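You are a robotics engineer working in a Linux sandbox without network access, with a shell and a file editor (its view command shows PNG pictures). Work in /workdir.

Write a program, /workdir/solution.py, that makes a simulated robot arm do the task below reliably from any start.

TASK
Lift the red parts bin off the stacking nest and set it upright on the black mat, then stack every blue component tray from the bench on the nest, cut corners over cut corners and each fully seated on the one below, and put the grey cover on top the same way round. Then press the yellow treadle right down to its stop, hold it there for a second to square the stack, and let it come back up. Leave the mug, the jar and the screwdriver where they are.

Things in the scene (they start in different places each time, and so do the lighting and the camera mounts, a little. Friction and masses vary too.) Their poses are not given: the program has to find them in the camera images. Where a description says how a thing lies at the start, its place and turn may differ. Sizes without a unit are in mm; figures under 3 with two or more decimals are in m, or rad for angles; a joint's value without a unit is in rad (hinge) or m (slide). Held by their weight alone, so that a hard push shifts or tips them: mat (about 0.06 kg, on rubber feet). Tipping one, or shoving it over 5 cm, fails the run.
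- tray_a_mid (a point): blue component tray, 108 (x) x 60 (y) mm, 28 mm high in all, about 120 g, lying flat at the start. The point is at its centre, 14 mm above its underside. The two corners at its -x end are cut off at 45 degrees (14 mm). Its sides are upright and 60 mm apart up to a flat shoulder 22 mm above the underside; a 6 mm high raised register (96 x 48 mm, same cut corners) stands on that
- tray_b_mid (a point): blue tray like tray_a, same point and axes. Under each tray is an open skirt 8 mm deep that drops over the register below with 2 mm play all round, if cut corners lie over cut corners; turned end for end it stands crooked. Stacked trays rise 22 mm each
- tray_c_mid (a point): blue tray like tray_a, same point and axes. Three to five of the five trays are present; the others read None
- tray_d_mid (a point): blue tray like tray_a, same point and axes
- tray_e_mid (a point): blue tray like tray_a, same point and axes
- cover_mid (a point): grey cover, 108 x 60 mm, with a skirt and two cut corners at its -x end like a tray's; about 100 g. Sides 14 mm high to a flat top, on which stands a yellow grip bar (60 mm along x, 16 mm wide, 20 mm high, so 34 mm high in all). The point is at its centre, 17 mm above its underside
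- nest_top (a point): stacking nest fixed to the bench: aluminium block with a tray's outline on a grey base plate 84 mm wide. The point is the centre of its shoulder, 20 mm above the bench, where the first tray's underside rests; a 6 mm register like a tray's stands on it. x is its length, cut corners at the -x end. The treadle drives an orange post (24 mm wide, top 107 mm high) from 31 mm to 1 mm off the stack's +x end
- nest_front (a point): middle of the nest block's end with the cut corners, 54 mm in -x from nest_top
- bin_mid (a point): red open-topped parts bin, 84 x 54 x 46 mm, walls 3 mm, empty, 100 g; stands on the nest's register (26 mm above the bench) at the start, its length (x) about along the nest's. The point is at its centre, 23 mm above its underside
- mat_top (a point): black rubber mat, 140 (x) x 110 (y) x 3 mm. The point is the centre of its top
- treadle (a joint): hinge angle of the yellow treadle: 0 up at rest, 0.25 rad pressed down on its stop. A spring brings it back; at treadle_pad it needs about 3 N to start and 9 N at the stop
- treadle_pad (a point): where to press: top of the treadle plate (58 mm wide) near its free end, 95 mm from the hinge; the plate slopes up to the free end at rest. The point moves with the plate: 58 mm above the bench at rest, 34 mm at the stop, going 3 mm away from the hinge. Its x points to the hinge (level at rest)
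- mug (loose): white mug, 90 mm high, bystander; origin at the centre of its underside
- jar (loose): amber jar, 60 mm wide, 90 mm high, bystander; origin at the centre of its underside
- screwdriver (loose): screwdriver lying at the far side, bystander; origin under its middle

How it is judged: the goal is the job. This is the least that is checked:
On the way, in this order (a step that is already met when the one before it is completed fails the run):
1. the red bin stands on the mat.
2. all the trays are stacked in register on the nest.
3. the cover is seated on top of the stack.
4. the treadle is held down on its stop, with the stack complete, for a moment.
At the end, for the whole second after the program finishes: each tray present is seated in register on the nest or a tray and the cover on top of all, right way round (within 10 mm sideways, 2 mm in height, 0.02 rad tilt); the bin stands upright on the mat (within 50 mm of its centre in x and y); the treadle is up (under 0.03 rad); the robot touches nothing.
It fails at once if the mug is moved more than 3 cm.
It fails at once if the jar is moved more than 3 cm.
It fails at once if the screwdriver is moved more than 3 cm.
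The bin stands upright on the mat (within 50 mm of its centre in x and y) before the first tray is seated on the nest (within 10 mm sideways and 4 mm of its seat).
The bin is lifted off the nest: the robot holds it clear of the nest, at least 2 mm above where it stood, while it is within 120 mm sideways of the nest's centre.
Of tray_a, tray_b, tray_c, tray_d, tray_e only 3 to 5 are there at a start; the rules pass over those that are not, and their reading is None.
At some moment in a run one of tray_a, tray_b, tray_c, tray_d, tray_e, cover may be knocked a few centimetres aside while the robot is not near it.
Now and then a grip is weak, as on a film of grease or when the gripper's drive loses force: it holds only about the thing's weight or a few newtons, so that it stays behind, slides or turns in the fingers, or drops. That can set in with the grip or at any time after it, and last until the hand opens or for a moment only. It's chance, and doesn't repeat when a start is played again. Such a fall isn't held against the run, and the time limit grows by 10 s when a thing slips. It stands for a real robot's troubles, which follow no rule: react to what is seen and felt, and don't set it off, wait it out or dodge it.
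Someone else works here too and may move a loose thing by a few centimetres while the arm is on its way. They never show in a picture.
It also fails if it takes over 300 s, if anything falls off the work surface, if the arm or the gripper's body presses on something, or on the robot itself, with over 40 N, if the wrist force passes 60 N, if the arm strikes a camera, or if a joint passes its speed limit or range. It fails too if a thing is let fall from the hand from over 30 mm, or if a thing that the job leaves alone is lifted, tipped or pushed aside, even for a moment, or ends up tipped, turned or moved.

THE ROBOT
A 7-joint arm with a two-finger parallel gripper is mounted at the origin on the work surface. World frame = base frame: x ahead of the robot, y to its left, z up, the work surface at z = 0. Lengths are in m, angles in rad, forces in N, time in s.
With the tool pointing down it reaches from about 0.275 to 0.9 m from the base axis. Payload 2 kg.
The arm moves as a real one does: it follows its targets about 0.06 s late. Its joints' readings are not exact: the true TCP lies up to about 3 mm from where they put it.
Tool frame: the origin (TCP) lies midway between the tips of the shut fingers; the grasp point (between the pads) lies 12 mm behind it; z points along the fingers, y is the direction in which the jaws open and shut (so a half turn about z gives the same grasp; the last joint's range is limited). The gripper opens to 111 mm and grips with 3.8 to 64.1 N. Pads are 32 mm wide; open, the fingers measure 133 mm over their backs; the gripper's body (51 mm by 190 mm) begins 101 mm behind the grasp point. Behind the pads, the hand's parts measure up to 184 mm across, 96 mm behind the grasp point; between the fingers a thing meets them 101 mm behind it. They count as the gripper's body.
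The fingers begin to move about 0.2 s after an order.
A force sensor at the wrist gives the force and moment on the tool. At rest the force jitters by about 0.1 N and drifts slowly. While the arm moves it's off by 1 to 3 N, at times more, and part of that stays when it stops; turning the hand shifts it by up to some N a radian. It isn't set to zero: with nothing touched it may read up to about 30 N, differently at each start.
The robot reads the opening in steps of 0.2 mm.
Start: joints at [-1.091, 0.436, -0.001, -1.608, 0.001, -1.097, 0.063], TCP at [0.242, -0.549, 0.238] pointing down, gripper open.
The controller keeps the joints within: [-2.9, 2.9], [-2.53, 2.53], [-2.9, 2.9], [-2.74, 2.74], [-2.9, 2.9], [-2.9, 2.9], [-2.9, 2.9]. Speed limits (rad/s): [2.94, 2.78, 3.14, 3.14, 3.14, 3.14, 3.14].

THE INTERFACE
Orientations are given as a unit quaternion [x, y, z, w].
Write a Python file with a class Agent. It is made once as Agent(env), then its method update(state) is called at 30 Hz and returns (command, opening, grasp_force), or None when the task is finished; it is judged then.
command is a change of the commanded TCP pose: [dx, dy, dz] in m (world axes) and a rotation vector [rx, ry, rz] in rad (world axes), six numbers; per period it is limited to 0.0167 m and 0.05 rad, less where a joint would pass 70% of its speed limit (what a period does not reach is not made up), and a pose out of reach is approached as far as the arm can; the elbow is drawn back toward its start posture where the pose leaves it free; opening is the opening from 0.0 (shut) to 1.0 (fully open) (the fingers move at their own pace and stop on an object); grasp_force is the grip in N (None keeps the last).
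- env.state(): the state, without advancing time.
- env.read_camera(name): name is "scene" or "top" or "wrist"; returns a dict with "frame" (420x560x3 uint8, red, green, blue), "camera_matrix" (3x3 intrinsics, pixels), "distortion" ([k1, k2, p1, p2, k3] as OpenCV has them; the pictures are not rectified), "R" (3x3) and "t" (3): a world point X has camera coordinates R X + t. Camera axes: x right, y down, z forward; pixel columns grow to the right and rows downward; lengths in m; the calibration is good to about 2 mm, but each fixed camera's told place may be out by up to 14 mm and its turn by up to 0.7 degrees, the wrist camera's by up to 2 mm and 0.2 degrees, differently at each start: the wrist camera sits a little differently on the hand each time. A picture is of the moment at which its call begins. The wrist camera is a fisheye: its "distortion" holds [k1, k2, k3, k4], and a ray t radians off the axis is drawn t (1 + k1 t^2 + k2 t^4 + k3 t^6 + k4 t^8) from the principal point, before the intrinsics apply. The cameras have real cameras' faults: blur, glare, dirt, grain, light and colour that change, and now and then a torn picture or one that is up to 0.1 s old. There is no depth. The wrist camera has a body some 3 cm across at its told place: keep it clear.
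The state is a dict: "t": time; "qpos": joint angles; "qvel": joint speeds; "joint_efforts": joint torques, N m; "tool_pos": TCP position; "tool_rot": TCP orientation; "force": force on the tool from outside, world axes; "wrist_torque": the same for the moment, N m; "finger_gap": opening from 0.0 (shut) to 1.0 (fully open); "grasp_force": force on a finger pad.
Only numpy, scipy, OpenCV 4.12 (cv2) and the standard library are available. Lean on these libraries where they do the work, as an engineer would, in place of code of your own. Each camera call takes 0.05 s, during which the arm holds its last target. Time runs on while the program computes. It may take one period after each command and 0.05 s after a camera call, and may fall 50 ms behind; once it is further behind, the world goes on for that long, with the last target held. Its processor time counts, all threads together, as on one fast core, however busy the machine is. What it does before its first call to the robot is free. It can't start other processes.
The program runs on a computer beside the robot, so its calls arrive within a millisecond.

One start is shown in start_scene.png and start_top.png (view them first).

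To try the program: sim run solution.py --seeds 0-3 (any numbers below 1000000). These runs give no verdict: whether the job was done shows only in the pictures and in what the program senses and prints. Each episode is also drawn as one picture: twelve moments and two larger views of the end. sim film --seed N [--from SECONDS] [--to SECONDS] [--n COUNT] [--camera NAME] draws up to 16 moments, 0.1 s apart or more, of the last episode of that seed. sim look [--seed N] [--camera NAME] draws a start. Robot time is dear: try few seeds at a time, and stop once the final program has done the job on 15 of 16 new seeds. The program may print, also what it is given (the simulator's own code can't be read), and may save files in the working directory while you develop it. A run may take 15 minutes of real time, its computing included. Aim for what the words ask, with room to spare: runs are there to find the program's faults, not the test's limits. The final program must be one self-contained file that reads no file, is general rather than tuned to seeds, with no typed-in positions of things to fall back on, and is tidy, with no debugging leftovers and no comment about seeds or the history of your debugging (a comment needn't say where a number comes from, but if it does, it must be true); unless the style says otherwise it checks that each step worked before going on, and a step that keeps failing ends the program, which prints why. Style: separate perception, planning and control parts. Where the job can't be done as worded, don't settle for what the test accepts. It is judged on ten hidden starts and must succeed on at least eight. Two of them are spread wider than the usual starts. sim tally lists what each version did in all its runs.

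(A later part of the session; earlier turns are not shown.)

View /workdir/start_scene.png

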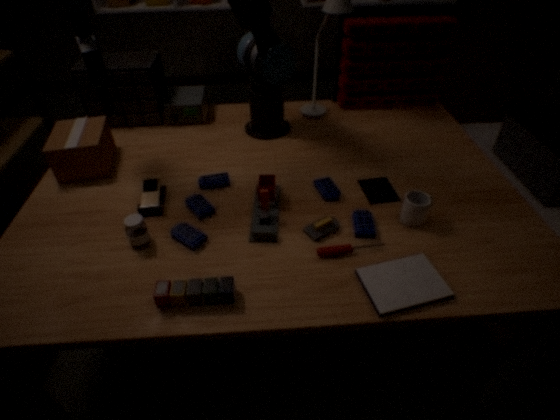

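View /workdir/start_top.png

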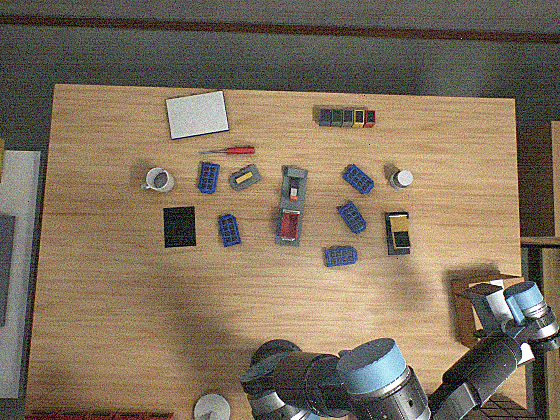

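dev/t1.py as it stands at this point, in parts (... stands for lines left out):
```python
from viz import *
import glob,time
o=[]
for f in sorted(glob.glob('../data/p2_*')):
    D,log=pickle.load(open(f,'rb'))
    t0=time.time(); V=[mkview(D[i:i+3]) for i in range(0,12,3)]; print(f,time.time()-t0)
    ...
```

```bash
cd /workdir; cat > solution.py <<'E'
"""Clear the nest, stack the trays and the cover on it, and press the treadle.

Perception  finds things in the wrist camera's pictures by matching known shapes.
Planning    chooses grips, carrying routes and free spots among the things found.
Control     moves the arm smoothly and stops on contact.
Job         orders the steps, checks each one and repeats those that fail.

A pose is a 4x4 matrix. A thing's origin is the centre of its underside. The hand's frame is
the tool frame turned so that its z, like a thing's, points up when the fingers point down.
"""
from collections import deque
from dataclasses import dataclass
from functools import cached_property

import cv2
import numpy as np
from scipy import fft
from scipy.spatial.transform import Rotation

cv2.setNumThreads(1)

MM = 1e-3
RATE = 30
JAW_SPAN = 111 * MM
FINGER_WIDTH, FINGER_THICKNESS = 32 * MM, 11 * MM
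NEST_SHOULDER, REGISTER, TRAY_RISE = 20 * MM, 6 * MM, 22 * MM
PAD_AT_REST, PAD_AT_STOP = 58 * MM, 34 * MM
FEWEST_TRAYS, MOST_TRAYS = 3, 5
SEARCH_AREA = np.array([[0.22, -0.66], [0.86, 0.66]])


# ------------------------------------------------------------------------------------------
# Geometry
# ------------------------------------------------------------------------------------------

def pose(x=0.0, y=0.0, z=0.0, yaw=0.0, pitch=0.0, roll=0.0):
    T = np.eye(4)
    T[:3, :3] = Rotation.from_euler("ZYX", [yaw, pitch, roll]).as_matrix()
    T[:3, 3] = x, y, z
    return T


def angles(T):
    """Yaw, pitch and roll of a pose."""
    return np.array([np.arctan2(T[1, 0], T[0, 0]), -np.arcsin(np.clip(T[2, 0], -1, 1)),
                     np.arctan2(T[2, 1], T[2, 2])])


def tilt(T):
    return np.arccos(np.clip(T[2, 2], -1, 1))


def inverse(T):
    return np.linalg.inv(T)


def apply(T, points):
    return points @ T[:3, :3].T + T[:3, 3]


def difference(A, B):
    """Shift and rotation vector, in world axes, that take pose B to pose A."""
    return np.r_[A[:3, 3] - B[:3, 3], Rotation.from_matrix(A[:3, :3] @ B[:3, :3].T).as_rotvec()]


def moved(T, step):
    """A pose after a shift and a rotation vector in world axes."""
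    out = T.copy()
    out[:3, 3] += step[:3]
    out[:3, :3] = Rotation.from_rotvec(step[3:]).as_matrix() @ T[:3, :3]
    return out


def raised(T, dz):
    return pose(z=dz) @ T


def level_at(T, z):
    """A level pose over T at height z."""
    return pose(T[0, 3], T[1, 3], z, angles(T)[0])


def apart(A, B):
    """Sideways distance between two poses."""
    return np.linalg.norm(A[:2, 3] - B[:2, 3])


def wrap(angle):
    return (angle + np.pi) % (2 * np.pi) - np.pi


def box(x0, x1, half_width):
    w = half_width
    return np.array([[x1, -w], [x1, w], [x0, w], [x0, -w]], float)


def disc(radius):
    a = np.linspace(0, 2 * np.pi, 16, endpoint=False)
    return radius * np.c_[np.cos(a), np.sin(a)]


def footprint(T, polygon):
    return polygon @ T[:2, :2].T + T[:2, 3]


def separation(a, b):
    """Gap between two convex polygons along their best side normal; negative if they overlap."""
    sides = np.vstack([np.roll(a, -1, 0) - a, np.roll(b, -1, 0) - b])
    normals = sides[:, ::-1] * [1, -1] / np.linalg.norm(sides, axis=1, keepdims=True)
    p, q = a @ normals.T, b @ normals.T
    return max((q.min(0) - p.max(0)).max(), (p.min(0) - q.max(0)).max())


HALF_TURN = pose(yaw=np.pi)


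# ------------------------------------------------------------------------------------------
# Perception
# ------------------------------------------------------------------------------------------

# Contrast across an edge (inside less outside), as weights on log red, green and blue.
BLUER = np.array([-1.0, 0.0, 1.0])
REDDER = np.array([1.0, -1.0, 0.0])
YELLOWER = np.array([0.5, 0.5, -1.0])
DARKER = np.array([-0.4, -0.4, -0.2])
LESS_BLUE = np.array([0.3, 0.0, -1.0])
ANY = np.zeros(3)

# Log colour to brightness and two colour differences. Brightness counts less, for shadows.
OPPONENT = np.array([[0.2, 0.2, 0.2], [-0.8, 0.0, 0.8], [0.5, -1.0, 0.5]], np.float32)
WOOD, BLUE, YELLOW, RED = (185, 150, 105), (50, 75, 150), (200, 175, 55), (150, 38, 42)
BLACK, SLATE, GREY, WHITE = (45, 45, 45), (60, 62, 75), (110, 112, 108), (200, 200, 195)

PLAN_PIXEL = 4 * MM
GOOD_FIT = 0.55

# How far a fit may be expected to stray from its start, along and about the thing's own axes.
FLAT = np.array([0.05, 0.05, 2 * MM, 0.001, 0.001, 0.5])
FREE = np.array([0.05, 0.05, 20 * MM, 0.2, 0.2, 0.5])
GRIPPED = np.array([0.05, 0.05, 20 * MM, 0.001, 0.2, 0.5])
GRIPPED_LEVEL = np.array([0.05, 0.05, 20 * MM, 0.001, 0.001, 0.5])


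def log_colour(rgb):
    return np.log(np.asarray(rgb, np.float32) + 12)


class Model:
    """Shape and colour of a thing: edges to fit and a top view to search for. Built in mm."""

    def __init__(self, name, outline, height, plane, period=np.pi):
        self.name = name
        self.outline = outline * MM
        self.height = height * MM
        self.plane = plane * MM     # height at which the top view is matched
        self.period = period        # turn after which the top view nearly repeats
        self.patches = []
        self.groups = 0
        # One row per edge point: place, direction, contrast, facing, group.
        self.samples = np.empty((0, 11))

    def paint(self, polygon, colour):
        self.patches.append((polygon * MM, colour))
        return self

    def lines(self, polygons, z, contrast, frame=np.eye(4)):
        """Add anticlockwise outlines that lie on an upward face."""
        for polygon in polygons:
            self._add_edges(polygon, z, 0, contrast, frame)
        self.groups += 1
        return self

    def prism(self, polygon, bottom, top, contrast):
        """Add a prism's silhouette: the foot of sides facing the camera, the top of the others."""
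        self._add_edges(polygon, bottom, 1, contrast, np.eye(4))
        self._add_edges(polygon, top, -1, contrast, np.eye(4))
        self.groups += 1
        return self

    def _add_edges(self, polygon, z, facing, contrast, frame):
        for a, b in zip(polygon, np.roll(polygon, -1, 0)):
            length = np.linalg.norm(b - a)
            along, count = (b - a) / length, max(int(length / 4) - 1, 1)
            places = 2 + (np.arange(count) + 0.5) * (length - 4) / count
            rows = [np.r_[apply(frame, np.r_[a + s * along, z] * MM), frame[:3, :2] @ along,
                          contrast, facing, self.groups] for s in places]
            self.samples = np.vstack([self.samples, rows])

    @cached_property
    def templates(self):
        """(yaw, zero-mean top view on bare bench, its mask) for each turn of the model."""
        fine, margin = PLAN_PIXEL / 4, 10 * MM
        radius = np.linalg.norm(self.outline, axis=1).max() + margin
        size = 2 * int(np.ceil(radius / PLAN_PIXEL)) + 1
        out = []
        for yaw in np.arange(0, self.period - 0.01, np.pi / 18):
            image = np.full((4 * size, 4 * size, 3), log_colour(WOOD))
            mask = np.zeros(image.shape[:2], np.uint8)
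            for polygon, colour in self.patches:
                corners = [np.int32(footprint(pose(yaw=yaw), polygon) / fine + 2 * size)]
                cv2.fillPoly(image, corners, log_colour(colour).tolist())
                cv2.fillPoly(mask, corners, 1)
                cv2.polylines(mask, corners, True, 1, int(2 * margin / fine))
            mask = np.float32(mask[2::4, 2::4])
            image = cv2.resize(image, (size, size), interpolation=cv2.INTER_AREA) @ OPPONENT.T
            image = cv2.GaussianBlur(image, (0, 0), 0.7)
            image = (image - image[mask > 0].mean(0)).transpose(2, 0, 1) * mask
            out.append((yaw, image / np.linalg.norm(image), mask))
        return out


CUT_OUTLINE = np.array([[54, -30], [54, 30], [-40, 30], [-54, 16], [-54, -16], [-40, -30]], float)


def tray_model():
    pockets = [box(-8.2, 8.2, 8.2) + [x, y]
               for x in 1.0 + 20.6 * np.arange(-1.5, 2) for y in (-10.5, 10.5)]
    model = Model("tray", CUT_OUTLINE, 28, 24).paint(CUT_OUTLINE, BLUE)
    for pocket in pockets:
        model.paint(pocket, SLATE)
    return model.prism(CUT_OUTLINE, 0, 22, BLUER).lines(pockets, 28, LESS_BLUE)


def cover_model(contrast):
    bar = box(-30, 30, 8)
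    model = Model("cover", CUT_OUTLINE, 34, 22).paint(CUT_OUTLINE, GREY).paint(bar, YELLOW)
    return model.prism(CUT_OUTLINE, 0, 14, contrast).prism(bar, 14, 34, YELLOWER)


def bin_model():
    walls = box(-42, 42, 27)
    model = Model("bin", walls, 46, 30).paint(walls * 1.25, GREY).paint(walls, RED)
    return model.prism(walls, 0, 46, REDDER)


def mat_model():
    sheet = box(-70, 70, 55)
    return Model("mat", sheet, 3, 3).paint(sheet, BLACK).prism(sheet, 0, 3, DARKER)


def nest_model():
    plate = box(-70, 205, 42)
    return Model("nest", plate, 10, 10).prism(plate, 0, 10, BLUER).lines([CUT_OUTLINE], 20, ANY)


def treadle_model():
    """The origin is on the bench under the pad; the plate slopes down toward the hinge."""
    slope, plate, tread = pose(z=PAD_AT_REST, pitch=0.25), box(-20, 92, 29.5), box(-16, 38, 24.5)
    model = Model("treadle", box(-25, 112, 40), 65, 50, 2 * np.pi)
    model.paint(box(-18, 104, 35), BLACK).paint(plate, YELLOW).paint(tread, BLACK)
    return model.lines([plate], 0, YELLOWER, slope).lines([tread], 0, DARKER, slope)


def bystander_models():
    mug = Model("mug", disc(42), 90, 90, 0.1).paint(disc(38), WHITE).paint(disc(33), (150, 150, 145))
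    jar = Model("jar", disc(33), 90, 90, 0.1).paint(disc(28), WHITE)
    screwdriver = Model("screwdriver", box(-52, 150, 16), 28, 14, 2 * np.pi)
    screwdriver.paint(box(50, 145, 2.5), GREY).paint(box(-51, 51, 14), RED)
    return (mug.prism(disc(38), 0, 90, BLUER), jar.lines([disc(27.5)], 90, ANY),
            screwdriver.lines([box(-51, 51, 14)], 14, REDDER))


TRAY, COVER, BIN = tray_model(), cover_model(ANY), bin_model()
MAT, NEST, TREADLE = mat_model(), nest_model(), treadle_model()
BYSTANDERS = bystander_models()


@dataclass(eq=False)
class Thing:
    model: Model
    pose: np.ndarray
    score: float = 0.0      # share of its visible edges found where the pose puts them

    @property
    def footprint(self):
        return footprint(self.pose, self.model.outline)

    @property
    def top(self):
        return (self.model.outline @ self.pose[2, :2]).max() + self.pose[2, 3] + self.model.height


class View:
    """A wrist picture, the median of three frames, with its calibration."""

    ROWS = 300      # the rows below these show only the gripper

    def __init__(self, shots, hand, gap):
        logs = [log_colour(shot["frame"][:self.ROWS]) for shot in shots]
        a, b, c = [image - image[60:260:4, 140:420:4].mean((0, 1)) for image in logs]
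        self.image = np.maximum(np.minimum(a, b), np.minimum(np.maximum(a, b), c))
        self.K, self.k, self.R, self.t = [
            np.asarray(shots[1][key]) for key in ("camera_matrix", "distortion", "R", "t")]
        self.origin = -self.R.T @ self.t
        self.hand = hand
        self.clear = np.zeros(self.image.shape[:2], np.uint8)
        cv2.circle(self.clear, np.int32(self.K[:2, 2]).tolist(), 250, 1, -1)
        self.blank(hand, [-0.023, -0.098, 0.113], [0.023, 0.098, 0.19])
        inner, outer, side = gap / 2, gap / 2 + FINGER_THICKNESS + 2 * MM, FINGER_WIDTH / 2 + MM
        self.blank(hand, [-side, inner, 0], [side, outer, 0.113])
        self.blank(hand, [-side, -outer, 0], [side, -inner, 0.113])

    def blank(self, T, low, high):
        """Mark as hidden what lies behind a box, given by two corners in frame T."""
        ring = np.array([[0, 0], [1, 0], [1, 1], [0, 1], [0, 0]])
        ring = np.vstack([np.linspace(a, b, 8) for a, b in zip(ring, ring[1:])])
        for axis in range(3):
            for side in (0, 1):
                face = low + np.insert(ring, axis, side, 1) * np.subtract(high, low)
                cv2.fillPoly(self.clear, [np.int32(np.round(self.project(apply(T, face))))], 0)

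    def project(self, points):
        X = points @ self.R.T + self.t
        r = np.hypot(X[..., 0], X[..., 1]) + 1e-12
        t = np.arctan2(r, X[..., 2])
        scale = t * np.polyval(np.r_[self.k[::-1], 1], t * t) / r
        return X[..., :2] * scale[..., None] * self.K.diagonal()[:2] + self.K[:2, 2]

    def sees(self, pixels):
        """Which pixels show the scene and not the hand."""
        grid = np.float32(pixels.reshape(len(pixels), -1, 2))
        return cv2.remap(self.clear, grid, None, cv2.INTER_NEAREST).reshape(pixels.shape[:-1]) > 0

    def sample(self, pixels):
        return cv2.remap(self.image, np.float32(pixels), None, cv2.INTER_CUBIC,
                         borderMode=cv2.BORDER_REPLICATE)


def plan_view(views, low, shape, z):
    """The plane at height z seen from above, each spot taken mostly from the nearest view."""
    rows, columns = np.indices(shape) * PLAN_PIXEL
    points = np.dstack([low[0] + columns, low[1] + rows, np.full(shape, z)])
    total, weights = 0, 1e-7
    for view in views:
        pixels = view.project(points)
        steepness = (view.origin[2] - z) ** 2 / ((points - view.origin) ** 2).sum(2)
        weight = view.sees(pixels) * steepness ** 8
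        image = view.sample(pixels)
        if weight.any():
            image -= np.median(image[weight > 0.05 * weight.max()][::3], 0)
        total, weights = total + weight[..., None] * image, weights + weight[..., None]
    return cv2.GaussianBlur(np.float32(total / weights) @ OPPONENT.T, (0, 0), 0.7)


def candidates(model, views, area, base, count):
    """Up to `count` (pose, match), best first, at which the model's top view matches.

    The match is the normalised cross-correlation under the template's mask, computed by FFT.
    """
    radius = model.templates[0][2].shape[0] // 2
    columns, rows = np.ceil((area[1] - area[0]) / PLAN_PIXEL).astype(int)
    shape = [fft.next_fast_len(n + 2 * radius, True) for n in (rows, columns)]
    image = plan_view(views, area[0] - radius * PLAN_PIXEL, shape, base + model.plane)
    spectra = fft.rfft2(np.dstack([image, (image ** 2).sum(2)]).transpose(2, 0, 1))
    matches = []
    for _, template, mask in model.templates:
        kernels = np.conj(fft.rfft2(np.concatenate([template, mask[None]]), shape))
        product = fft.irfft2((spectra[:3] * kernels[:3]).sum(0), shape)[:rows, :columns]
        sums = fft.irfft2(spectra * kernels[3], shape)[:, :rows, :columns]
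        spread = sums[3] - (sums[:3] ** 2).sum(0) / mask.sum()
        matches.append(product / np.sqrt(np.maximum(spread, 0) + 0.002 * mask.sum()))
    match, turn = np.max(matches, 0), np.argmax(matches, 0)
    found = []
    while len(found) < count and match.max() > 0.35:
        row, column = np.unravel_index(match.argmax(), match.shape)
        x, y = area[0] + PLAN_PIXEL * np.array([column, row])
        found.append((pose(x, y, base, model.templates[turn[row, column]][0]), match[row, column]))
        cv2.circle(match, (int(column), int(row)), 9, 0, -1)
    return found


def measure_edges(model, T, view, reach):
    """Look `reach` pixels to either side of each visible model edge for its image.

    Each row: pixels moved per step of the pose (6), pixels off, edge strength, group.
    """
    rows = model.samples
    eye = apply(inverse(T), view.origin) - rows[:, :3]
    facing = eye[:, 0] * rows[:, 4] - eye[:, 1] * rows[:, 3]
    points = apply(T, rows[:, :3])
    pixels = view.project(points)
    visible = (facing * rows[:, 9] >= 0) & view.sees(pixels)
    if not visible.any():
        return np.empty((0, 9))
    rows, points, pixels = rows[visible], points[visible], pixels[visible]
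    gradient = np.stack([view.project(points + 1e-5 * axis) - pixels for axis in np.eye(3)], 2) / 1e-5
    along = np.einsum("nij,nj->ni", gradient, rows[:, 3:6] @ T[:3, :3].T)
    along /= np.linalg.norm(along, axis=1, keepdims=True)
    outward = np.c_[-along[:, 1], along[:, 0]]

    steps = np.arange(-reach - 1.5, reach + 1.6, 0.5)
    across = pixels[:, None] + steps[:, None] * outward[:, None]
    profile = sum(view.sample(across + s * along[:, None]) for s in (-1, 0, 1)) / 3
    change, contrast, steps = profile[:, :-4] - profile[:, 4:], rows[:, 6:9], steps[3:-3]
    strength = np.where(contrast.any(1)[:, None], np.einsum("nsc,nc->ns", change, contrast),
                        np.linalg.norm(change, axis=2) / 2)
    before, middle, after = strength[:, :-2], strength[:, 1:-1], strength[:, 2:]
    merit = middle * ((middle >= before) & (middle > after)) * np.exp(-0.5 * (steps / reach) ** 2)
    peak = np.arange(len(rows)), merit.argmax(1)
    curve = np.minimum(before[peak] - 2 * middle[peak] + after[peak], -1e-6)
    offset = steps[peak[1]] + np.clip(0.25 * (before[peak] - after[peak]) / curve, -0.25, 0.25)

    normal = np.einsum("ni,nij->nj", outward, gradient)
    return np.c_[normal, np.cross(points - T[:3, 3], normal), offset,
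                 np.clip((merit[peak] - 0.04) / 0.08, 0, 1), rows[:, 10]]


def fit(model, start, views, play=FLAT, reaches=(5, 4, 3, 2, 1.5, 1.5)):
    """Move the model from its start until its edges lie on the views' (robust Gauss-Newton)."""
    axes = np.kron(np.eye(2), start[:3, :3])
    prior = axes / play ** 2 @ axes.T
    T = start
    for reach in reaches:
        found = np.vstack([measure_edges(model, T, view, reach) for view in views])
        J, (offset, strength, group) = found[:, :6], found[:, 6:].T
        step, pull = np.zeros(6), prior @ difference(start, T)
        for scale in (reach / 2, reach / 3, reach / 4):
            weight = strength / (1 + ((offset - J @ step) / scale) ** 2) / (reach / 1.5) ** 2
            step = np.linalg.solve(J.T * weight @ J + prior, J.T @ (weight * offset) + pull)
        T = moved(T, step)
    hit = strength * np.exp(-0.5 * ((offset - J @ step) / 0.6) ** 2)
    shares = [hit[group == g].sum() / max((group == g).sum(), 12) for g in range(model.groups)]
    return Thing(model, T, float(np.mean(shares)))


def best(things):
    return max(things, key=lambda thing: thing.score)


def nearest_views(views, T):
    return sorted(views, key=lambda view: np.linalg.norm(view.origin - T[:3, 3]))[:2]


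def fit_either_way(model, start, views, play=FLAT):
    """Fit a thing whose ends look nearly alike, both ways round."""
    first = fit(model, start, views, play)
    centre = pose(*first.pose[:3, 3]) @ pose(0, 0, 0, *angles(first.pose))
    return best([first, fit(model, centre @ HALF_TURN, views, play, (3, 2, 1.5, 1.5))])


def fit_leaning(model, flat, views):
    """Fit a thing that may lean or lie on another, from its apparent pose when taken as flat."""
    eye, centre = views[0].origin, apply(flat, np.array([0, 0, model.plane]))
    trials = []
    for rise, pitch, roll in [(10, 0, 0), (28, 0, 0), (12, 0.22, 0), (12, -0.22, 0),
                              (10, 0, 0.35), (10, 0, -0.35), (18, 0, 0.65), (18, 0, -0.65)]:
        seen = centre + (eye - centre) * rise * MM / (eye[2] - centre[2])
        start = pose(*seen, angles(flat)[0], pitch, roll) @ pose(z=-model.plane)
        trials.append(fit(model, start, views, FREE, (5, 4, 3, 2)))
    return fit_either_way(model, best(trials).pose, views, FREE)


def detect(model, views, area, count=1, base=0.0, leaning=False):
    """All things of a model that stand at height `base` inside an area, best first."""
    things = []
    for start, match in candidates(model, views, area, base, count + 2):
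        if any(apart(start, other.pose) < 45 * MM for other in things) or len(things) == count:
            continue
        near = nearest_views(views, start)
        thing = fit_either_way(model, start, near)
        if leaning and thing.score < 0.7 and match > 0.5:
            other = fit_leaning(model, start, near)
            if other.score > thing.score + 0.1:
                thing = other
        if thing.score > GOOD_FIT and match > 0.5:
            things.append(thing)
    return things


def around(T, radius):
    return T[:2, 3] + np.array([[-radius], [radius]])


def find_nest(views, parts_bin):
    """The nest, whose length lies about along that of the bin standing on it."""
    near = nearest_views(views, parts_bin.pose)
    under = level_at(parts_bin.pose, 0)
    rough = best([fit(NEST, under @ pose(yaw=end + turn), near, FLAT, (6, 5, 3, 2))
                  for end in (0, np.pi) for turn in np.linspace(-0.24, 0.24, 7)])
    return fit(NEST, rough.pose, near)


def find_bystanders(views, known):
    """The mug, the jar and the screwdriver, as far as they show apart from the known things."""
    found = []
    for model in BYSTANDERS:
        trials = [Thing(model, start, match + fit(model, start, nearest_views(views, start)).score)
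                  for start, match in candidates(model, views, SEARCH_AREA, 0, 8)
                  if all(separation(footprint(start, disc(15 * MM)), other.footprint) > 0
                         for other in known + found)]
        if trials and best(trials).score > 1.0:
            found.append(best(trials))
    return found


def fit_held(model, grip, view):
    """The thing in the hand, which was at `grip` in the hand's frame and may have slid or turned."""
    start = view.hand @ grip
    level = fit(model, start, [view], GRIPPED_LEVEL)
    turned = fit(model, level.pose, [view], GRIPPED, (3, 2, 1.5, 1.5))
    if turned.score < 0.7:
        pads = view.hand @ pose(z=10 * MM)
        starts = [pads @ pose(z=-drop, pitch=pitch) @ inverse(pads) @ start
                  for drop in (0, 10 * MM) for pitch in np.linspace(-0.75, 0.75, 7)]
        turned = best([turned] + [fit(model, T, [view], GRIPPED) for T in starts])
    has_turned = np.linalg.norm(difference(turned.pose, start)[3:5]) > 0.04
    return turned if turned.score > level.score + (0.02 if has_turned else 0.15) else level


def in_register(thing, seat):
    """Whether a tray or the cover lies seated at the given pose."""
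    offset = inverse(seat) @ thing.pose
    return (thing.score > 0.45 and apart(thing.pose, seat) < 5 * MM and abs(offset[2, 3]) < 3 * MM
            and abs(angles(offset)[0]) < 0.1 and tilt(offset) < 0.045)


# ------------------------------------------------------------------------------------------
# Planning
# ------------------------------------------------------------------------------------------

WRIST_RANGE = 2.7       # of the last joint's 2.9, leaving room for the elbow's swing
HEADROOM = 12 * MM

# Width between the jaws, and height of the finger tips over the thing's underside.
GRIPS = {TRAY: (60 * MM, 6 * MM), COVER: (16 * MM, 18 * MM), BIN: (54 * MM, 20 * MM)}

# Post and drive on the nest's plate, as obstacles.
NEST_FIXTURES = Model("post", box(84, 96, 13), 107, 0), Model("drive", box(96, 205, 34), 55, 0)
NEST_BLOCK = Model("block", CUT_OUTLINE, 26, 0)


def wrist_angle(hand):
    """The last joint's angle, roughly, with the hand at this pose and the elbow at rest."""
    x, y = hand[:2, 3]
    return wrap(np.arctan2(y, x) + 0.038 / np.hypot(x, y) - angles(hand)[0])


def hand_path(start, goal, shares):
    """Poses along the straight line between two hand poses, with the wrist kept in its range."""
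    a, b = [np.r_[T[:3, 3], wrist_angle(T), angles(T)[1:]] for T in (start, goal)]
    path = []
    for share in shares:
        x, y, z, wrist, pitch, roll = a + share * (b - a)
        path.append(pose(x, y, z, wrist_angle(pose(x, y)) - wrist, pitch, roll))
    return path


def easier_turn(hand):
    return min(hand, hand @ HALF_TURN, key=lambda T: abs(wrist_angle(T)))


@dataclass
class Grasp:
    hand: np.ndarray
    opening: float
    room: float         # least gap between an open finger and another thing


def plan_grasp(thing, obstacles):
    """A grip across the thing's middle, or nearer an end if the fingers lack room there.

    The hand faces the same way as the thing where the wrist allows, as it must at the nest.
    """
    width, height = GRIPS[thing.model]
    near = [other for other in obstacles if other is not thing and apart(other.pose, thing.pose) < 0.3]
    options = []
    for shift in np.array([0, -10, 10, -20, 20]) * MM:
        for play in np.array([9, 6, 3.5]) * MM:
            hand = thing.pose @ pose(x=shift, z=height)
            finger = box(-FINGER_WIDTH / 2, FINGER_WIDTH / 2, FINGER_THICKNESS / 2)
            fingers = [finger + [0, side * (width + FINGER_THICKNESS + 2 * play) / 2] for side in (-1, 1)]
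            lowest = hand[2, 3] + (np.vstack(fingers) @ hand[2, :2]).min()
            hand = hand @ pose(z=max(3 * MM - lowest, 0))
            room = min([separation(footprint(hand, finger), other.footprint)
                        for finger in fingers for other in near if other.top > hand[2, 3] - 2 * MM] + [1])
            merit = min(room, 5 * MM) + 0.4 * play - 0.1 * abs(shift)
            options.append((merit, Grasp(hand, width + 2 * play, room)))
    grasp = max(options, key=lambda option: option[0])[1]
    if thing.model is BIN or abs(wrist_angle(grasp.hand)) > WRIST_RANGE:
        grasp.hand = easier_turn(grasp.hand)
    return grasp


def carrying_height(model, grip, start, goal, obstacles):
    """Hand height at which a held thing and the fingers clear all that lies between two poses."""
    spread = GRIPS[model][0] / 2 + FINGER_THICKNESS
    held = np.vstack([footprint(grip, model.outline), box(-FINGER_WIDTH / 2, FINGER_WIDTH / 2, spread)])
    held = cv2.convexHull(np.float32(held))[:, 0]
    top = 0.0
    for hand in hand_path(start, goal, np.linspace(0, 1, 16)):
        shape = footprint(hand, held)
        for other in obstacles:
            margin = 40 * MM if other.model in BYSTANDERS else 10 * MM
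            if other.top > top and separation(shape, other.footprint) < margin:
                top = other.top
    lowest = grip[2, 3] + (model.outline @ grip[2, :2]).min()
    return top + HEADROOM - min(lowest, 0)


def plan_route(model, grip, start, goals, obstacles):
    """The lowest short route to one of several hand poses, as (hand height, poses on the way)."""
    routes = []
    for goal in goals:
        middle, = hand_path(start, goal, [0.5])
        inward = -middle[:2, 3] / np.linalg.norm(middle[:2, 3])
        detours = [pose(*inward * step) @ middle for step in (0.08, 0.16)]
        for way in [[goal]] + [[via, goal] for via in detours if np.linalg.norm(via[:2, 3]) > 0.32]:
            legs = list(zip([start] + way, way))
            height = max(carrying_height(model, grip, a, b, obstacles) for a, b in legs)
            cost = sum(apart(a, b) + 0.12 for a, b in legs) + 4 * height
            routes.append((cost, height, way))
    return min(routes, key=lambda route: route[0])[1:]


def free_spot(near, obstacles):
    """The spot of bare bench nearest a pose on which a part can be set down any way round."""
    radii, bearings = np.meshgrid(np.arange(0.34, 0.62, 0.02), np.arange(-0.9, 0.91, 0.04))
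    spots = np.c_[(radii * np.cos(bearings)).ravel(), (radii * np.sin(bearings)).ravel()]
    room = np.array([min(-cv2.pointPolygonTest(shape, spot, True) for shape in shapes)
                     for shapes in [[np.float32(other.footprint) for other in obstacles]]
                     for spot in spots.tolist()])
    cost = np.linalg.norm(spots - near[:2, 3], axis=1) + 20 * np.maximum(85 * MM - room, 0)
    return pose(*spots[cost.argmin()])


def search_pattern():
    """Sideways offsets at which to try a seat, the planned place first."""
    ring = np.array([[1, 0], [-1, 0], [0, 1], [0, -1], [1, 1], [-1, 1], [-1, -1], [1, -1]])
    return np.vstack([[0, 0], 2.2 * MM * ring])


# ------------------------------------------------------------------------------------------
# Control
# ------------------------------------------------------------------------------------------

class Setback(Exception):
    """A step did not work and may be tried again."""


class Failure(Exception):
    """The job cannot go on."""


class Arm:
    """Motions as generators that yield one command per period."""

    GRIP_FORCE = 35.0
    TURN_SPEED = 1.1
    CRASH_FORCE = 18.0

    def __init__(self, env):
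        self.env = env
        self.forces = deque(maxlen=6)
        self.sense(env.state())
        self.target = self.hand
        self.opening = self.gap
        self.held_gap = None        # the jaws' gap while something is being carried

    def sense(self, state):
        self.state = state
        self.hand = self.hand_pose(state)
        self.gap = state["finger_gap"] * JAW_SPAN
        self.forces.append(np.asarray(state["force"]))

    @staticmethod
    def hand_pose(state):
        T = pose(*state["tool_pos"])
        T[:3, :3] = Rotation.from_quat(state["tool_rot"]).as_matrix() * [1, -1, -1]
        return T

    def resting_force(self):
        return np.mean(self.forces, 0)

    def step(self, target):
        command, self.target = difference(target, self.target), target
        yield command, min(self.opening / JAW_SPAN, 1.0), self.GRIP_FORCE
        if self.held_gap is not None and self.gap < self.held_gap - 6 * MM:
            self.held_gap = None
            raise Setback("it slipped out of the fingers")

    def wait(self, seconds):
        for _ in range(round(seconds * RATE)):
            yield from self.step(self.target)

    def settle(self, tolerance=0.4 * MM):
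        """Wait until the hand rests at its target."""
        calm = 0
        for _ in range(RATE):
            yield from self.step(self.target)
            error = difference(self.target, self.hand) * [1, 1, 1, 0.15, 0.15, 0.15]
            calm = calm + 1 if np.linalg.norm(error) < tolerance else 0
            if calm == 4:
                return
        if np.linalg.norm(error) > 4 * MM:
            self.target = self.hand
            raise Setback("the arm did not reach its target")

    def path(self, goal, speed):
        """One pose per period. The long ramp is about one swing of the arm, which damps it."""
        a, b = self.target, goal
        turn = abs(wrist_angle(b) - wrist_angle(a))
        swing = abs(wrap(np.arctan2(b[1, 3], b[0, 3]) - np.arctan2(a[1, 3], a[0, 3])))
        seconds = max(np.linalg.norm(difference(b, a)[:3]) / speed, abs(tilt(b) - tilt(a)) / 0.5,
                      (turn + 0.7 * swing) / self.TURN_SPEED)
        pace = np.convolve(np.convolve(np.ones(int(seconds * RATE) + 1), np.ones(15)), np.ones(4))
        return hand_path(a, b, np.cumsum(pace) / pace.sum())

    def move(self, goal, speed=0.3):
        """Move through free space."""
        if not (yield from self.move_until_touch(goal, speed, self.CRASH_FORCE)):
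            return
        raise Setback("the hand ran into something")

    def move_until_touch(self, goal, speed, threshold):
        """Move toward the goal. If the force changes by the threshold, stop there and say so."""
        rest, track = self.resting_force(), deque([self.target], maxlen=5)
        for target in self.path(goal, speed) + [goal] * (3 if threshold < self.CRASH_FORCE else 0):
            yield from self.step(target)
            track.append(target)
            change = np.mean(list(self.forces)[-2:], 0) - rest
            if np.linalg.norm(change) > threshold:
                yield from self.step(raised(self.target, np.clip(self.hand[2, 3] - target[2, 3], 0, 0.01))
                                     if change[2] > threshold / 2 else track[-3])
                return True
        return False

    def press(self, force, rest, seconds, lowest):
        """Bear down with a steady force, going no lower than the given height."""
        for _ in range(round(seconds * RATE)):
            excess = self.forces[-1][2] - rest[2] - force
            dz = np.clip(0.03 * MM * excess, max(-0.5 * MM, lowest - self.target[2, 3]), 0.5 * MM)
            yield from self.step(raised(self.target, dz))

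    def jaws(self, opening):
        """Open or shut, and wait until the fingers stop."""
        self.opening, self.held_gap = opening, None
        yield from self.wait(0.3)
        gaps = deque(maxlen=4)
        for _ in range(2 * RATE):
            gaps.append(self.gap)
            if len(gaps) == 4 and np.ptp(gaps) < 0.5 * MM:
                return
            yield from self.step(self.target)

    def look(self, tolerance=0.4 * MM):
        """Come to rest and take a picture."""
        yield from self.settle(tolerance)
        return self.picture()

    def picture(self):
        first = self.env.read_camera("wrist")
        hand = self.hand_pose(self.env.state())
        return View([first, self.env.read_camera("wrist"), self.env.read_camera("wrist")], hand, self.gap)


# ------------------------------------------------------------------------------------------
# The job
# ------------------------------------------------------------------------------------------

class Job:
    """What is known about the bench, and the steps that change it."""

    TRIES = 5
    ROUGH = 1.5 * MM    # settling tolerance for pictures that only have to find things

    def __init__(self, arm):
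        self.arm = arm
        self.nest = self.mat = self.treadle = None
        self.bystanders = []
        self.loose = []             # trays, cover and bin, unless held or stacked
        self.stack = []             # from the nest upward
        self.held = None            # its pose is in the hand's frame
        self.tray_count = 0

    def report(self, message):
        print(f"{self.arm.state['t']:6.1f} s  {message}")

    def run(self):
        try:
            yield from self.attempt("survey the bench", self.survey)
            yield from self.attempt("move the bin to the mat", self.move_bin)
            yield from self.attempt("measure the nest", self.measure_nest)
            yield from self.build_stack()
            yield from self.attempt("press the treadle", self.press_treadle)
            self.report("done")
        except Failure as failure:
            self.report(f"giving up: {failure}")

    def attempt(self, name, step):
        """Run a step until it works."""
        for tries in range(self.TRIES):
            try:
                if tries:
                    yield from self.recover()
                return (yield from step())
            except Setback as setback:
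                self.report(f"could not {name}: {setback}")
        raise Failure(f"could not {name} in {self.TRIES} tries")

    # -- what is where ---------------------------------------------------------------------

    def parts(self, model):
        return [thing for thing in self.loose if thing.model is model]

    def obstacles(self):
        fixtures = [Thing(model, self.nest.pose) for model in (NEST_BLOCK, *NEST_FIXTURES)]
        return [self.nest, self.mat, self.treadle] + fixtures + self.bystanders + self.loose + self.stack

    def travel_height(self):
        return max(thing.top for thing in self.obstacles()) + 25 * MM if self.nest else 0.22

    def seat(self, level=None):
        """Where the underside of the part at this level of the stack (default: the next) belongs."""
        level = len(self.stack) if level is None else level
        below = self.stack[level - 1] if 0 < level <= len(self.stack) else self.nest
        return level_at(below.pose, self.nest.pose[2, 3] + NEST_SHOULDER + level * TRAY_RISE)

    def sweep(self, bearings):
        """Pictures from an arc over the bench."""
        self.arm.opening = JAW_SPAN
        views = []
        for y in sorted(bearings, key=lambda y: y * (1 if self.arm.hand[1, 3] < 0 else -1)):
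            yield from self.travel(pose(0.38, y, 0.22))
            views.append((yield from self.arm.look(self.ROUGH)))
        return views

    def survey(self):
        views = yield from self.sweep([-0.36, -0.12, 0.12, 0.36])
        found = {}
        for model, base in ((BIN, NEST_SHOULDER + REGISTER), (MAT, 0), (TREADLE, 0), (COVER, 0)):
            found[model] = detect(model, views, SEARCH_AREA, 1, base)
            if not found[model]:
                raise Setback(f"the {model.name} is not to be seen")
        trays = detect(TRAY, views, SEARCH_AREA, MOST_TRAYS)
        nest = find_nest(views, found[BIN][0])
        if nest.score < 0.3:
            raise Setback("the nest is not to be seen")
        self.nest, self.mat, self.treadle = nest, found[MAT][0], found[TREADLE][0]
        self.loose = found[BIN] + found[COVER] + trays
        self.tray_count = max(len(trays), FEWEST_TRAYS)
        self.bystanders = find_bystanders(views, self.obstacles())
        self.report(f"found {len(trays)} trays")

    def search_bench(self, model):
        """Look over the whole bench for loose parts of one kind."""
        views = yield from self.sweep([-0.3, 0.0, 0.3])
        self.update_loose(model, views, SEARCH_AREA)

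    def update_loose(self, model, views, area):
        """Replace what is known about the loose parts of one kind in an area."""
        seen = detect(model, views, area, MOST_TRAYS if model is TRAY else 1, leaning=True)
        if self.stack:
            seen = [thing for thing in seen if apart(thing.pose, self.nest.pose) > 55 * MM]

        def outdated(thing):
            inside = np.all(thing.pose[:2, 3] > area[0]) and np.all(thing.pose[:2, 3] < area[1])
            return inside or any(model is not TRAY or apart(thing.pose, new.pose) < 45 * MM for new in seen)

        self.loose = [thing for thing in self.loose if thing.model is not model or not outdated(thing)] + seen
        return seen

    # -- moving about ----------------------------------------------------------------------

    def travel(self, goal):
        """Take the empty hand to a pose, passing over everything."""
        arm, height = self.arm, self.travel_height()
        if arm.target[2, 3] < height - 10 * MM:
            yield from arm.move(level_at(arm.target, height))
        yield from arm.move(level_at(goal, max(height, goal[2, 3])))
        if goal[2, 3] < height:
            yield from arm.move(goal, 0.2)

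    def carry(self, goals):
        """Take the held part to the handiest of several poses, keeping it low."""
        arm, grip = self.arm, self.held.pose
        hands = [goal @ inverse(grip) for goal in goals]
        height, way = plan_route(self.held.model, grip, arm.target, hands, self.obstacles())
        if len(self.bystanders) < len(BYSTANDERS):
            height = max(height, max(model.height for model in BYSTANDERS) + HEADROOM - grip[2, 3])
        if height > arm.target[2, 3] + 2 * MM:
            yield from arm.move(raised(arm.target, height - arm.target[2, 3]), 0.2)
        height = arm.target[2, 3] if len(way) == 1 and arm.target[2, 3] < height + 0.04 else max(
            height, arm.target[2, 3])
        for hand in way:
            yield from arm.move(raised(hand, height - hand[2, 3]))
        if way[-1][2, 3] > height:
            yield from arm.move(way[-1], 0.2)

    # -- gripping and letting go -----------------------------------------------------------

    def relocate(self, thing):
        """Look at a part from above, since it may have moved; returns it as it lies now."""
        hand = plan_grasp(thing, self.obstacles()).hand
        yield from self.travel(level_at(hand, self.travel_height()))
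        view = yield from self.arm.look(self.ROUGH)
        if thing.pose[2, 3] > 15 * MM:
            again = fit_either_way(thing.model, thing.pose, [view], FREE)
            if again.score > GOOD_FIT:
                thing.pose = again.pose if tilt(again.pose) > 0.05 else level_at(again.pose, again.pose[2, 3])
                return thing
            self.loose.remove(thing)
        seen = self.update_loose(thing.model, [view], around(thing.pose, 0.13))
        if not seen:
            raise Setback(f"the {thing.model.name} is not where it was")
        return min(seen, key=lambda other: apart(other.pose, thing.pose))

    def pick(self, thing):
        """Grip a part, lift it a little and measure how it lies in the hand."""
        arm, model = self.arm, thing.model
        arm.opening = GRIPS[model][0] + 18 * MM if model is not COVER else 70 * MM
        thing = yield from self.relocate(thing)
        grasp = plan_grasp(thing, self.obstacles())
        hover = grasp.hand @ pose(z=model.height - GRIPS[model][1] + 20 * MM)
        if apart(hover, arm.target) > 10 * MM or abs(wrist_angle(hover) - wrist_angle(arm.target)) > 0.2:
            yield from arm.move(level_at(hover, arm.target[2, 3]))
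        yield from self.approach(hover, 0.15, 10.0)

        view = yield from arm.look()
        close = fit_either_way(model, thing.pose, [view], FLAT if tilt(thing.pose) < 0.05 else FREE)
        if close.score < GOOD_FIT or np.linalg.norm(difference(close.pose, thing.pose)[3:]) > 0.2:
            raise Setback(f"the {model.name} has moved")
        thing.pose = close.pose
        grasp.hand = min((T for T in [plan_grasp(thing, self.obstacles()).hand] for T in (T, T @ HALF_TURN)),
                         key=lambda T: np.linalg.norm(difference(T, arm.target)[3:]))
        arm.opening = grasp.opening
        if apart(grasp.hand @ pose(z=0.04), arm.target) > 3 * MM:
            yield from arm.move(grasp.hand @ pose(z=model.height - GRIPS[model][1] + 12 * MM))
        blocked = yield from arm.move_until_touch(grasp.hand, 0.05, 6.0)
        if blocked and (inverse(grasp.hand) @ arm.hand)[2, 3] > 10 * MM:
            raise Setback("something is in the fingers' way")
        yield from arm.settle(self.ROUGH)

        yield from arm.jaws(0.0)
        if abs(arm.gap - GRIPS[model][0]) > 4 * MM:
            raise Setback(f"the jaws closed to {arm.gap / MM:.0f} mm")
        grip = inverse(arm.hand) @ thing.pose
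        self.loose.remove(thing)
        self.held = Thing(model, pose(grip[0, 3], 0, grip[2, 3], 0 if grip[0, 0] > 0 else np.pi))
        arm.held_gap = arm.gap
        yield from arm.move(raised(arm.target, 14 * MM + (20 * MM if tilt(arm.target) > 0.05 else 0)), 0.1)
        self.check_grip((yield from arm.look()))

    def check_grip(self, view):
        """Measure the part in the hand again; a part that has slid or turned is not held firmly."""
        model, before = self.held.model, self.held.pose
        seen = fit_held(model, before, view)
        if seen.score < 0.45:
            raise Setback(f"the {model.name} is not to be seen in the hand")
        self.held.pose = inverse(view.hand) @ seen.pose
        slip = difference(self.held.pose, before)
        if np.linalg.norm(slip[:3]) > 4.5 * MM or np.linalg.norm(slip[3:]) > 0.07:
            raise Setback(f"the {model.name} has slipped in the fingers")

    def approach(self, goal, speed, threshold):
        if (yield from self.arm.move_until_touch(goal, speed, threshold)):
            raise Setback("something is in the way")

    def lower(self, goal):
        """Bring the held part down onto a surface at the goal; returns how far above it stopped."""
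        arm, hand = self.arm, goal @ inverse(self.held.pose)
        if arm.target[2, 3] > hand[2, 3] + 16 * MM:
            yield from self.approach(raised(hand, 10 * MM), 0.1, 8.0)
            yield from arm.settle(self.ROUGH)
        yield from arm.move_until_touch(raised(hand, -4 * MM), 0.015, 4.0)
        return arm.hand[2, 3] - hand[2, 3]

    def release(self):
        """Let go, draw the fingers clear and return the part at the pose it was left in."""
        arm, model = self.arm, self.held.model
        thing, self.held = Thing(model, arm.hand @ self.held.pose), None
        self.loose.append(thing)
        yield from arm.jaws(GRIPS[model][0] + (14 * MM if model is not COVER else 30 * MM))
        yield from arm.move(arm.target @ pose(z=model.height - GRIPS[model][1] + 20 * MM), 0.15)
        return thing

    def set_aside(self):
        """Set the held part on bare bench, turned so that it can be gripped either way round."""
        arm = self.arm
        spot = free_spot(arm.target, self.obstacles())
        bearing = wrist_angle(spot)
        wrist = np.clip(wrist_angle(arm.target), -2.3, 2.3)
        wrist = np.copysign(max(abs(wrist), 0.85), wrist)
        goal = spot @ pose(yaw=bearing - wrist + angles(self.held.pose)[0])
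        yield from self.carry([raised(goal, 10 * MM)])
        yield from self.lower(goal)
        thing = yield from self.release()
        thing.pose = goal
        return thing

    def recover(self):
        """After a setback: put down what is held, get the hand clear and look at the stack."""
        arm = self.arm
        yield from arm.wait(0.3)
        if self.held and arm.held_gap is not None:
            yield from self.set_aside()
        elif self.held:
            self.loose.append(Thing(self.held.model, level_at(arm.hand @ self.held.pose, 0)))
            self.held = None
        elif arm.opening == 0 and arm.gap > 5 * MM:
            yield from arm.jaws(arm.gap + 12 * MM)
        if tilt(arm.target) > 0.05:
            yield from arm.move(arm.target @ pose(z=40 * MM), 0.1)

    # -- the steps -------------------------------------------------------------------------

    def find_part(self, model):
        """The loose part of a kind that is best taken next."""
        if not self.parts(model):
            yield from self.search_bench(model)
        if not self.parts(model):
            raise Setback(f"no loose {model.name} is to be seen")
        obstacles = self.obstacles()
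        return min(self.parts(model), key=lambda thing: apart(thing.pose, self.nest.pose)
                   + 100 * max(3 * MM - plan_grasp(thing, obstacles).room, 0))

    def move_bin(self):
        arm = self.arm
        yield from self.pick((yield from self.find_part(BIN)))
        clearance = BIN.height / 2
        yield from self.carry([raised(easier_turn(self.mat.pose), clearance) @ level_at(self.held.pose, 0)])
        view = yield from arm.look()
        self.check_grip(view)
        mats = detect(MAT, [view], around(self.mat.pose, 0.08))
        if mats:
            self.mat = mats[0]
        goal = raised(easier_turn(self.mat.pose), MAT.height) @ pose(yaw=angles(self.held.pose)[0])
        if apart(goal, arm.target) > 15 * MM:
            yield from self.carry([raised(goal, clearance)])
        yield from self.lower(goal)
        placed = yield from self.release()
        view = yield from arm.look()
        seen = fit(BIN, placed.pose, [view], FREE)
        if seen.score < GOOD_FIT or tilt(seen.pose) > 0.15 or apart(seen.pose, self.mat.pose) > 30 * MM:
            raise Setback("the bin does not stand on the mat")
        self.report("the bin stands on the mat")

    def measure_nest(self):
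        """Fit the bare nest in two close views, one from where the hand will seat the trays."""
        self.arm.opening = JAW_SPAN
        yield from self.travel(self.nest.pose @ pose(x=-70 * MM, z=60 * MM))
        views = [(yield from self.arm.look())]
        yield from self.arm.move(self.nest.pose @ pose(z=60 * MM))
        views.append((yield from self.arm.look()))
        nest = best([fit(NEST, self.nest.pose @ pose(x=dx * MM), views, GRIPPED_LEVEL) for dx in (-8, 0, 8)])
        if nest.score < GOOD_FIT:
            raise Setback("the nest does not show clearly")
        self.nest = nest

    def build_stack(self):
        while len(self.stack) < self.tray_count:
            yield from self.attempt("stack a tray", lambda: self.stack_part(TRAY))
        yield from self.attempt("put on the cover", lambda: self.stack_part(COVER))

    def stack_part(self, model):
        arm = self.arm
        yield from self.pick((yield from self.find_part(model)))
        if self.held.pose[0, 0] < 0:
            yield from self.pick((yield from self.set_aside()))
        above = raised(self.seat(), REGISTER + 8 * MM)
        yield from self.carry([above @ pose(x, y) for x, y in ((-0.04, 0.1), (-0.04, -0.1), (-0.14, 0))])
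        self.check_grip((yield from arm.look()))
        yield from arm.move(above @ inverse(self.held.pose), 0.2)
        self.check_grip((yield from arm.look()))
        for dx, dy in search_pattern():
            goal = self.seat() @ pose(dx, dy)
            yield from arm.move(raised(goal, REGISTER + 3 * MM) @ inverse(self.held.pose), 0.1)
            yield from arm.settle()
            short = yield from self.lower(goal)
            self.report(f"seat try {dx / MM:.1f} {dy / MM:.1f} short {short / MM:.2f}")
            if short < REGISTER / 2:
                break
            yield from arm.move(raised(arm.target, 4 * MM), 0.1)
        else:
            raise Setback(f"the {model.name} does not drop into its seat")
        placed = yield from self.release()
        seen = fit_either_way(model, placed.pose, [(yield from arm.look())], FREE)
        placed.pose = seen.pose
        if not in_register(seen, self.seat()):
            raise Setback(f"the {model.name} is not seated")
        self.loose.remove(placed)
        self.stack.append(placed)
        self.report(f"{model.name} seated at level {len(self.stack)}")

    def press_treadle(self):
        arm = self.arm
        arm.opening = JAW_SPAN
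        yield from self.travel(easier_turn(level_at(self.treadle.pose, self.travel_height())))
        seen = fit(TREADLE, self.treadle.pose, [(yield from arm.look())])
        if seen.score > GOOD_FIT:
            self.treadle = seen
        arm.opening = 0.0
        spot = easier_turn(self.treadle.pose @ pose(x=5 * MM))
        yield from self.approach(raised(spot, PAD_AT_REST + 20 * MM), 0.15, 10.0)
        yield from arm.settle(self.ROUGH)
        rest = arm.resting_force()
        lowest = raised(spot, PAD_AT_STOP - 8 * MM)
        yield from arm.move_until_touch(lowest, 0.025, 15.0)
        yield from arm.press(18.0, rest, 2.0, lowest[2, 3])
        force, height = (arm.resting_force() - rest)[2], arm.hand[2, 3] - spot[2, 3]
        self.report(f"treadle held with {force:.0f} N at {height / MM:.1f} mm")
        yield from arm.move_until_touch(raised(spot, PAD_AT_REST + 20 * MM), 0.04, 40.0)
        arm.opening = JAW_SPAN
        yield from arm.move(level_at(spot, self.travel_height()))
        if force < 13 or abs(height - PAD_AT_STOP) > 6 * MM:
            raise Setback("the treadle did not reach its stop")
        if fit(TREADLE, self.treadle.pose, [(yield from arm.look())]).score < 0.4:
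            raise Setback("the treadle has not come back up")


class Agent:
    def __init__(self, env):
        for model in (TRAY, COVER, BIN, MAT, TREADLE, *BYSTANDERS):
            model.templates
        self.arm = Arm(env)
        self.steps = Job(self.arm).run()

    def update(self, state):
        self.arm.sense(state)
        return next(self.steps, None)
E
cat > dev/hook.py <<'E'


# ---- development recorder ----
import pickle as _pk, os as _os, traceback as _tb
_Agent = Agent
_REC = dict(views=[], log=[], fits=[], msg=[])
_vi = View.__init__
def _init(self, shots, hand, gap):
    _vi(self, shots, hand, gap); self.idx = len(_REC['views'])
    _REC['views'].append(dict(shots=[dict(s, frame=cv2.imencode('.png', s['frame'][:300], [cv2.IMWRITE_PNG_COMPRESSION, 0])[1]) for s in shots] if False else [dict(s, frame=s['frame'][:300]) for s in shots], hand=hand, gap=gap, t=_REC['log'][-1][0]['t']))
View.__init__ = _init
def _ps(T): return '%.1f %.1f %.1f  %.3f %.3f %.3f' % (*(T[:3, 3] * 1e3), *angles(T))
def _note(s): _REC['msg'].append('%6.1f v%d %s' % (_REC['log'][-1][0]['t'], len(_REC['views']) - 1, s))
def _wrap(name):
    f = globals()[name]
    def g(*a, **k):
        r = f(*a, **k)
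        if name == 'fit_held': _note('  held %s %s s%.2f' % (r.model.name, _ps(inverse(a[2].hand) @ r.pose), r.score))
        elif name == 'in_register': _note('  register %s s%.2f -> %s' % (_ps(inverse(a[1]) @ a[0].pose), a[0].score, r))
        elif name == 'plan_route': _note('  route h %.0f n %d' % (r[0] * 1e3, len(r[1])))
        else:
            for x in (r if isinstance(r, list) else [r]):
                _note('  %s %s %s s%.2f' % (name, x.model.name, _ps(x.pose), x.score))
                _REC['fits'].append((len(_REC['views']) - 1, x.model.name, x.pose.copy(), x.score))
        return r
    globals()[name] = g
for _n in ('fit_held', 'in_register', 'detect', 'find_nest', 'find_bystanders', 'plan_route'): _wrap(_n)
_rep = Job.report
def _report(self, m):
    _rep(self, m); _note(m + ('   [nest %s s%.2f]' % (_ps(self.nest.pose), self.nest.score) if self.nest else ''))
Job.report = _report
class Agent(_Agent):
    def update(self, state):
        _REC['log'].append((state, self.arm.target.copy(), self.arm.opening))
        try: r = super().update(state)
        except Exception: print(_tb.format_exc()); r = None
        if r is None or state['t'] > 297:
            key = '%d' % int(abs(_REC['log'][0][0]['force'][0]) * 1e4)
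            _pk.dump(_REC, open('/workdir/data/r_%s.pk' % key, 'wb'))
            open('/workdir/data/r_%s.txt' % key, 'w').write('\n'.join(_REC['msg']) + '\n'); print('record', key)
            return None
        return r
E
cat > dev/go.sh <<'E'
#!/bin/bash
cd /workdir; cat solution.py ${EXTRA:-/dev/null} dev/hook.py > dev/recorded.py; sim run dev/recorded.py --seeds $1
E
chmod +x dev/go.sh
cat > dev/viz.py <<'E'
import sys; sys.path.insert(0,'/workdir'); sys.dont_write_bytecode=True
from solution import *
import pickle,glob,time
from mont import mont
np.set_printoptions(precision=2,suppress=True,linewidth=200)
def mkview(ds): return View((list(ds)*3)[:3],Arm.hand_pose(ds[-1]['st']),ds[-1]['st']['finger_gap']*JAW_SPAN)
def load(k): return pickle.load(open(f'/workdir/data/r_{k}.pk','rb'))
def rview(R,i): d=R['views'][i]; return View(d['shots'],d['hand'],d['gap'])
def draw(model,T,v,S=5,half=70,label=''):
    im=np.exp(v.image); im=im/np.percentile(im[60:260,140:420],99); im=(np.clip(im,0,1)**0.8*255).astype(np.uint8)
    c=v.project(apply(T,np.r_[model.outline.mean(0),model.plane]))
    M=np.array([[S,0,S*(half-c[0])],[0,S,S*(half-c[1])]],float)
    o=cv2.warpAffine(im,M,(2*half*S,2*half*S),flags=cv2.INTER_CUBIC)
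    rows=model.samples; eye=apply(inverse(T),v.origin)-rows[:,:3]
    f=eye[:,0]*rows[:,4]-eye[:,1]*rows[:,3]; P=apply(T,rows[:,:3]); ok=(f*rows[:,9]>=0)&v.sees(v.project(P))
    for p in v.project(P[ok]):
        q=M@np.r_[p,1]; cv2.circle(o,(int(q[0]*16),int(q[1]*16)),20,(0,255,0),-1,cv2.LINE_AA,4)
    cv2.putText(o,label,(3,16),0,0.5,(255,255,255),1)
    return o
def ps(T): return '%.1f %.1f %.1f  %.3f %.3f %.3f'%(*(T[:3,3]*1e3),*angles(T))
E
cd dev; cat > t5.py <<'E'
from viz import *
for f in sorted(glob.glob('../data/p2_*')):
    D,log=pickle.load(open(f,'rb')); V=[mkview(D[i:i+3]) for i in range(0,12,3)]
    t0=time.time(); K=[]
    for m,n,b in ((BIN,1,0.026),(MAT,1,0),(TREADLE,1,0),(COVER,1,0),(TRAY,5,0)): K+=detect(m,V,SEARCH_AREA,n,b)
    K.append(find_nest(V,K[0])); K+=find_bystanders(V,K)
    for k in K: print(k.model.name,ps(k.pose),'%.2f'%k.score)
    print(time.time()-t0)
    t0=time.time(); g=plan_grasp(K[5],K); t1=time.time(); r=plan_route(TRAY,pose(z=-0.006),g.hand,[K[0].pose@pose(-0.04,0.1)]*3,K[1:5]+K[6:]); t2=time.time(); s=free_spot(g.hand,K); print(g.room,r[0],ps(s),t1-t0,t2-t1,time.time()-t2)
E
python3 t5.py
```

```text
bin 533.3 -57.8 25.3  -3.041 0.000 -0.000 0.78
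mat 384.9 460.2 -1.8  -3.075 0.000 0.000 0.96
treadle 433.7 -443.9 3.1  0.014 -0.000 -0.000 0.83
cover 537.1 -267.3 2.0  2.636 0.000 -0.000 0.85
tray 497.7 203.8 0.4  1.815 -0.000 0.000 0.96
tray 401.2 307.8 -0.6  0.966 -0.000 -0.000 0.95
tray 593.2 -184.6 0.7  -0.455 -0.000 -0.000 0.89
tray 378.3 -218.4 -0.1  2.668 0.000 -0.000 0.97
tray 625.0 319.3 1.0  -0.919 0.000 0.000 0.92
nest 534.8 -57.9 -0.5  0.044 -0.000 0.000 0.64
mug 696.0 404.0 0.0  0.000 -0.000 0.000 1.25
jar 656.0 -400.0 0.0  0.000 -0.000 0.000 1.51
screwdriver 768.0 156.0 0.0  1.571 -0.000 0.000 1.77
5.099848508834839
0.02815432903040266 0.04671237912276236 270.1 267.2 0.0  0.000 -0.000 0.000 0.011729955673217773 0.3439366817474365 0.016443490982055664
bin 545.2 72.3 25.5  -2.978 0.000 -0.000 0.85
mat 513.6 -316.4 1.8  -3.115 0.000 -0.000 0.89
treadle 455.6 442.1 1.2  0.054 -0.000 0.000 0.87
cover 649.5 216.1 2.8  0.400 -0.000 -0.000 0.92
tray 515.7 317.1 1.5  1.040 -0.000 0.000 0.88
tray 465.1 -139.5 0.8  1.873 -0.000 0.000 0.90
tray 634.2 -161.6 2.0  1.171 0.000 -0.000 0.86
tray 327.8 -294.2 0.6  1.710 0.000 -0.000 0.91
tray 405.9 212.9 0.8  -0.899 0.000 0.000 0.91
nest 547.2 75.5 0.9  0.090 -0.000 -0.000 0.63
mug 692.0 420.0 0.0  0.000 -0.000 0.000 1.49
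jar 668.0 -420.0 0.0  0.000 -0.000 0.000 1.50
screwdriver 796.0 128.0 0.0  -1.571 -0.000 0.000 1.69
4.916661024093628
0.08590699999300111 0.018000000000000002 334.3 -133.5 0.0  0.000 -0.000 0.000 0.027660131454467773 0.37000203132629395 0.014206409454345703
bin 565.6 44.9 25.9  -3.088 0.000 -0.000 0.90
mat 548.0 -467.8 3.0  -0.096 0.000 0.000 0.94
treadle 476.1 402.7 2.7  0.039 -0.000 0.000 0.83
cover 559.4 245.7 2.9  0.496 0.000 0.000 0.85
tray 559.3 -312.2 3.5  -0.357 -0.000 0.000 0.93
tray 429.0 169.1 1.1  1.387 -0.000 0.000 0.97
tray 659.3 -203.4 2.9  0.579 -0.000 0.000 0.91
tray 676.0 198.0 2.4  -1.805 0.000 -0.000 0.96
nest 566.2 44.3 1.4  0.112 -0.000 -0.000 0.64
mug 656.0 364.0 0.0  0.000 -0.000 0.000 1.49
jar 672.0 -356.0 0.0  0.000 -0.000 0.000 1.59
screwdriver 804.0 136.0 0.0  -1.222 -0.000 0.000 1.66
4.817701816558838
0.04818866227742924 0.029485764432546593 317.9 208.2 0.0  0.000 -0.000 0.000 0.02518630027770996 0.3197143077850342 0.011162519454956055
bin 568.6 -27.5 22.4  -3.093 0.000 0.000 0.86
mat 539.1 415.2 -1.8  -0.028 -0.000 -0.000 0.93
treadle 500.6 -375.0 2.6  -0.020 -0.000 -0.000 0.80
cover 390.1 -258.9 -0.2  -0.121 -0.000 -0.000 0.62
tray 452.2 235.2 -0.3  0.765 -0.000 -0.000 0.82
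tray 523.0 104.3 -1.2  3.052 -0.000 0.000 0.91
tray 636.0 -158.6 -0.4  -1.001 -0.000 -0.000 0.78
tray 630.7 277.0 0.1  -2.879 0.000 0.000 0.83
tray 572.6 -247.6 0.3  -0.642 -0.000 -0.000 0.84
nest 569.9 -28.9 -0.0  -0.019 -0.000 0.000 0.61
mug 708.0 420.0 0.0  0.000 -0.000 0.000 1.33
jar 680.0 -416.0 0.0  0.000 -0.000 0.000 1.54
screwdriver 764.0 136.0 0.0  1.396 -0.000 0.000 1.82
4.254590034484863
0.039291329829395094 0.045627354265166016 399.3 24.0 0.0  0.000 -0.000 0.000 0.026175260543823242 0.3440117835998535 0.012858867645263672
```

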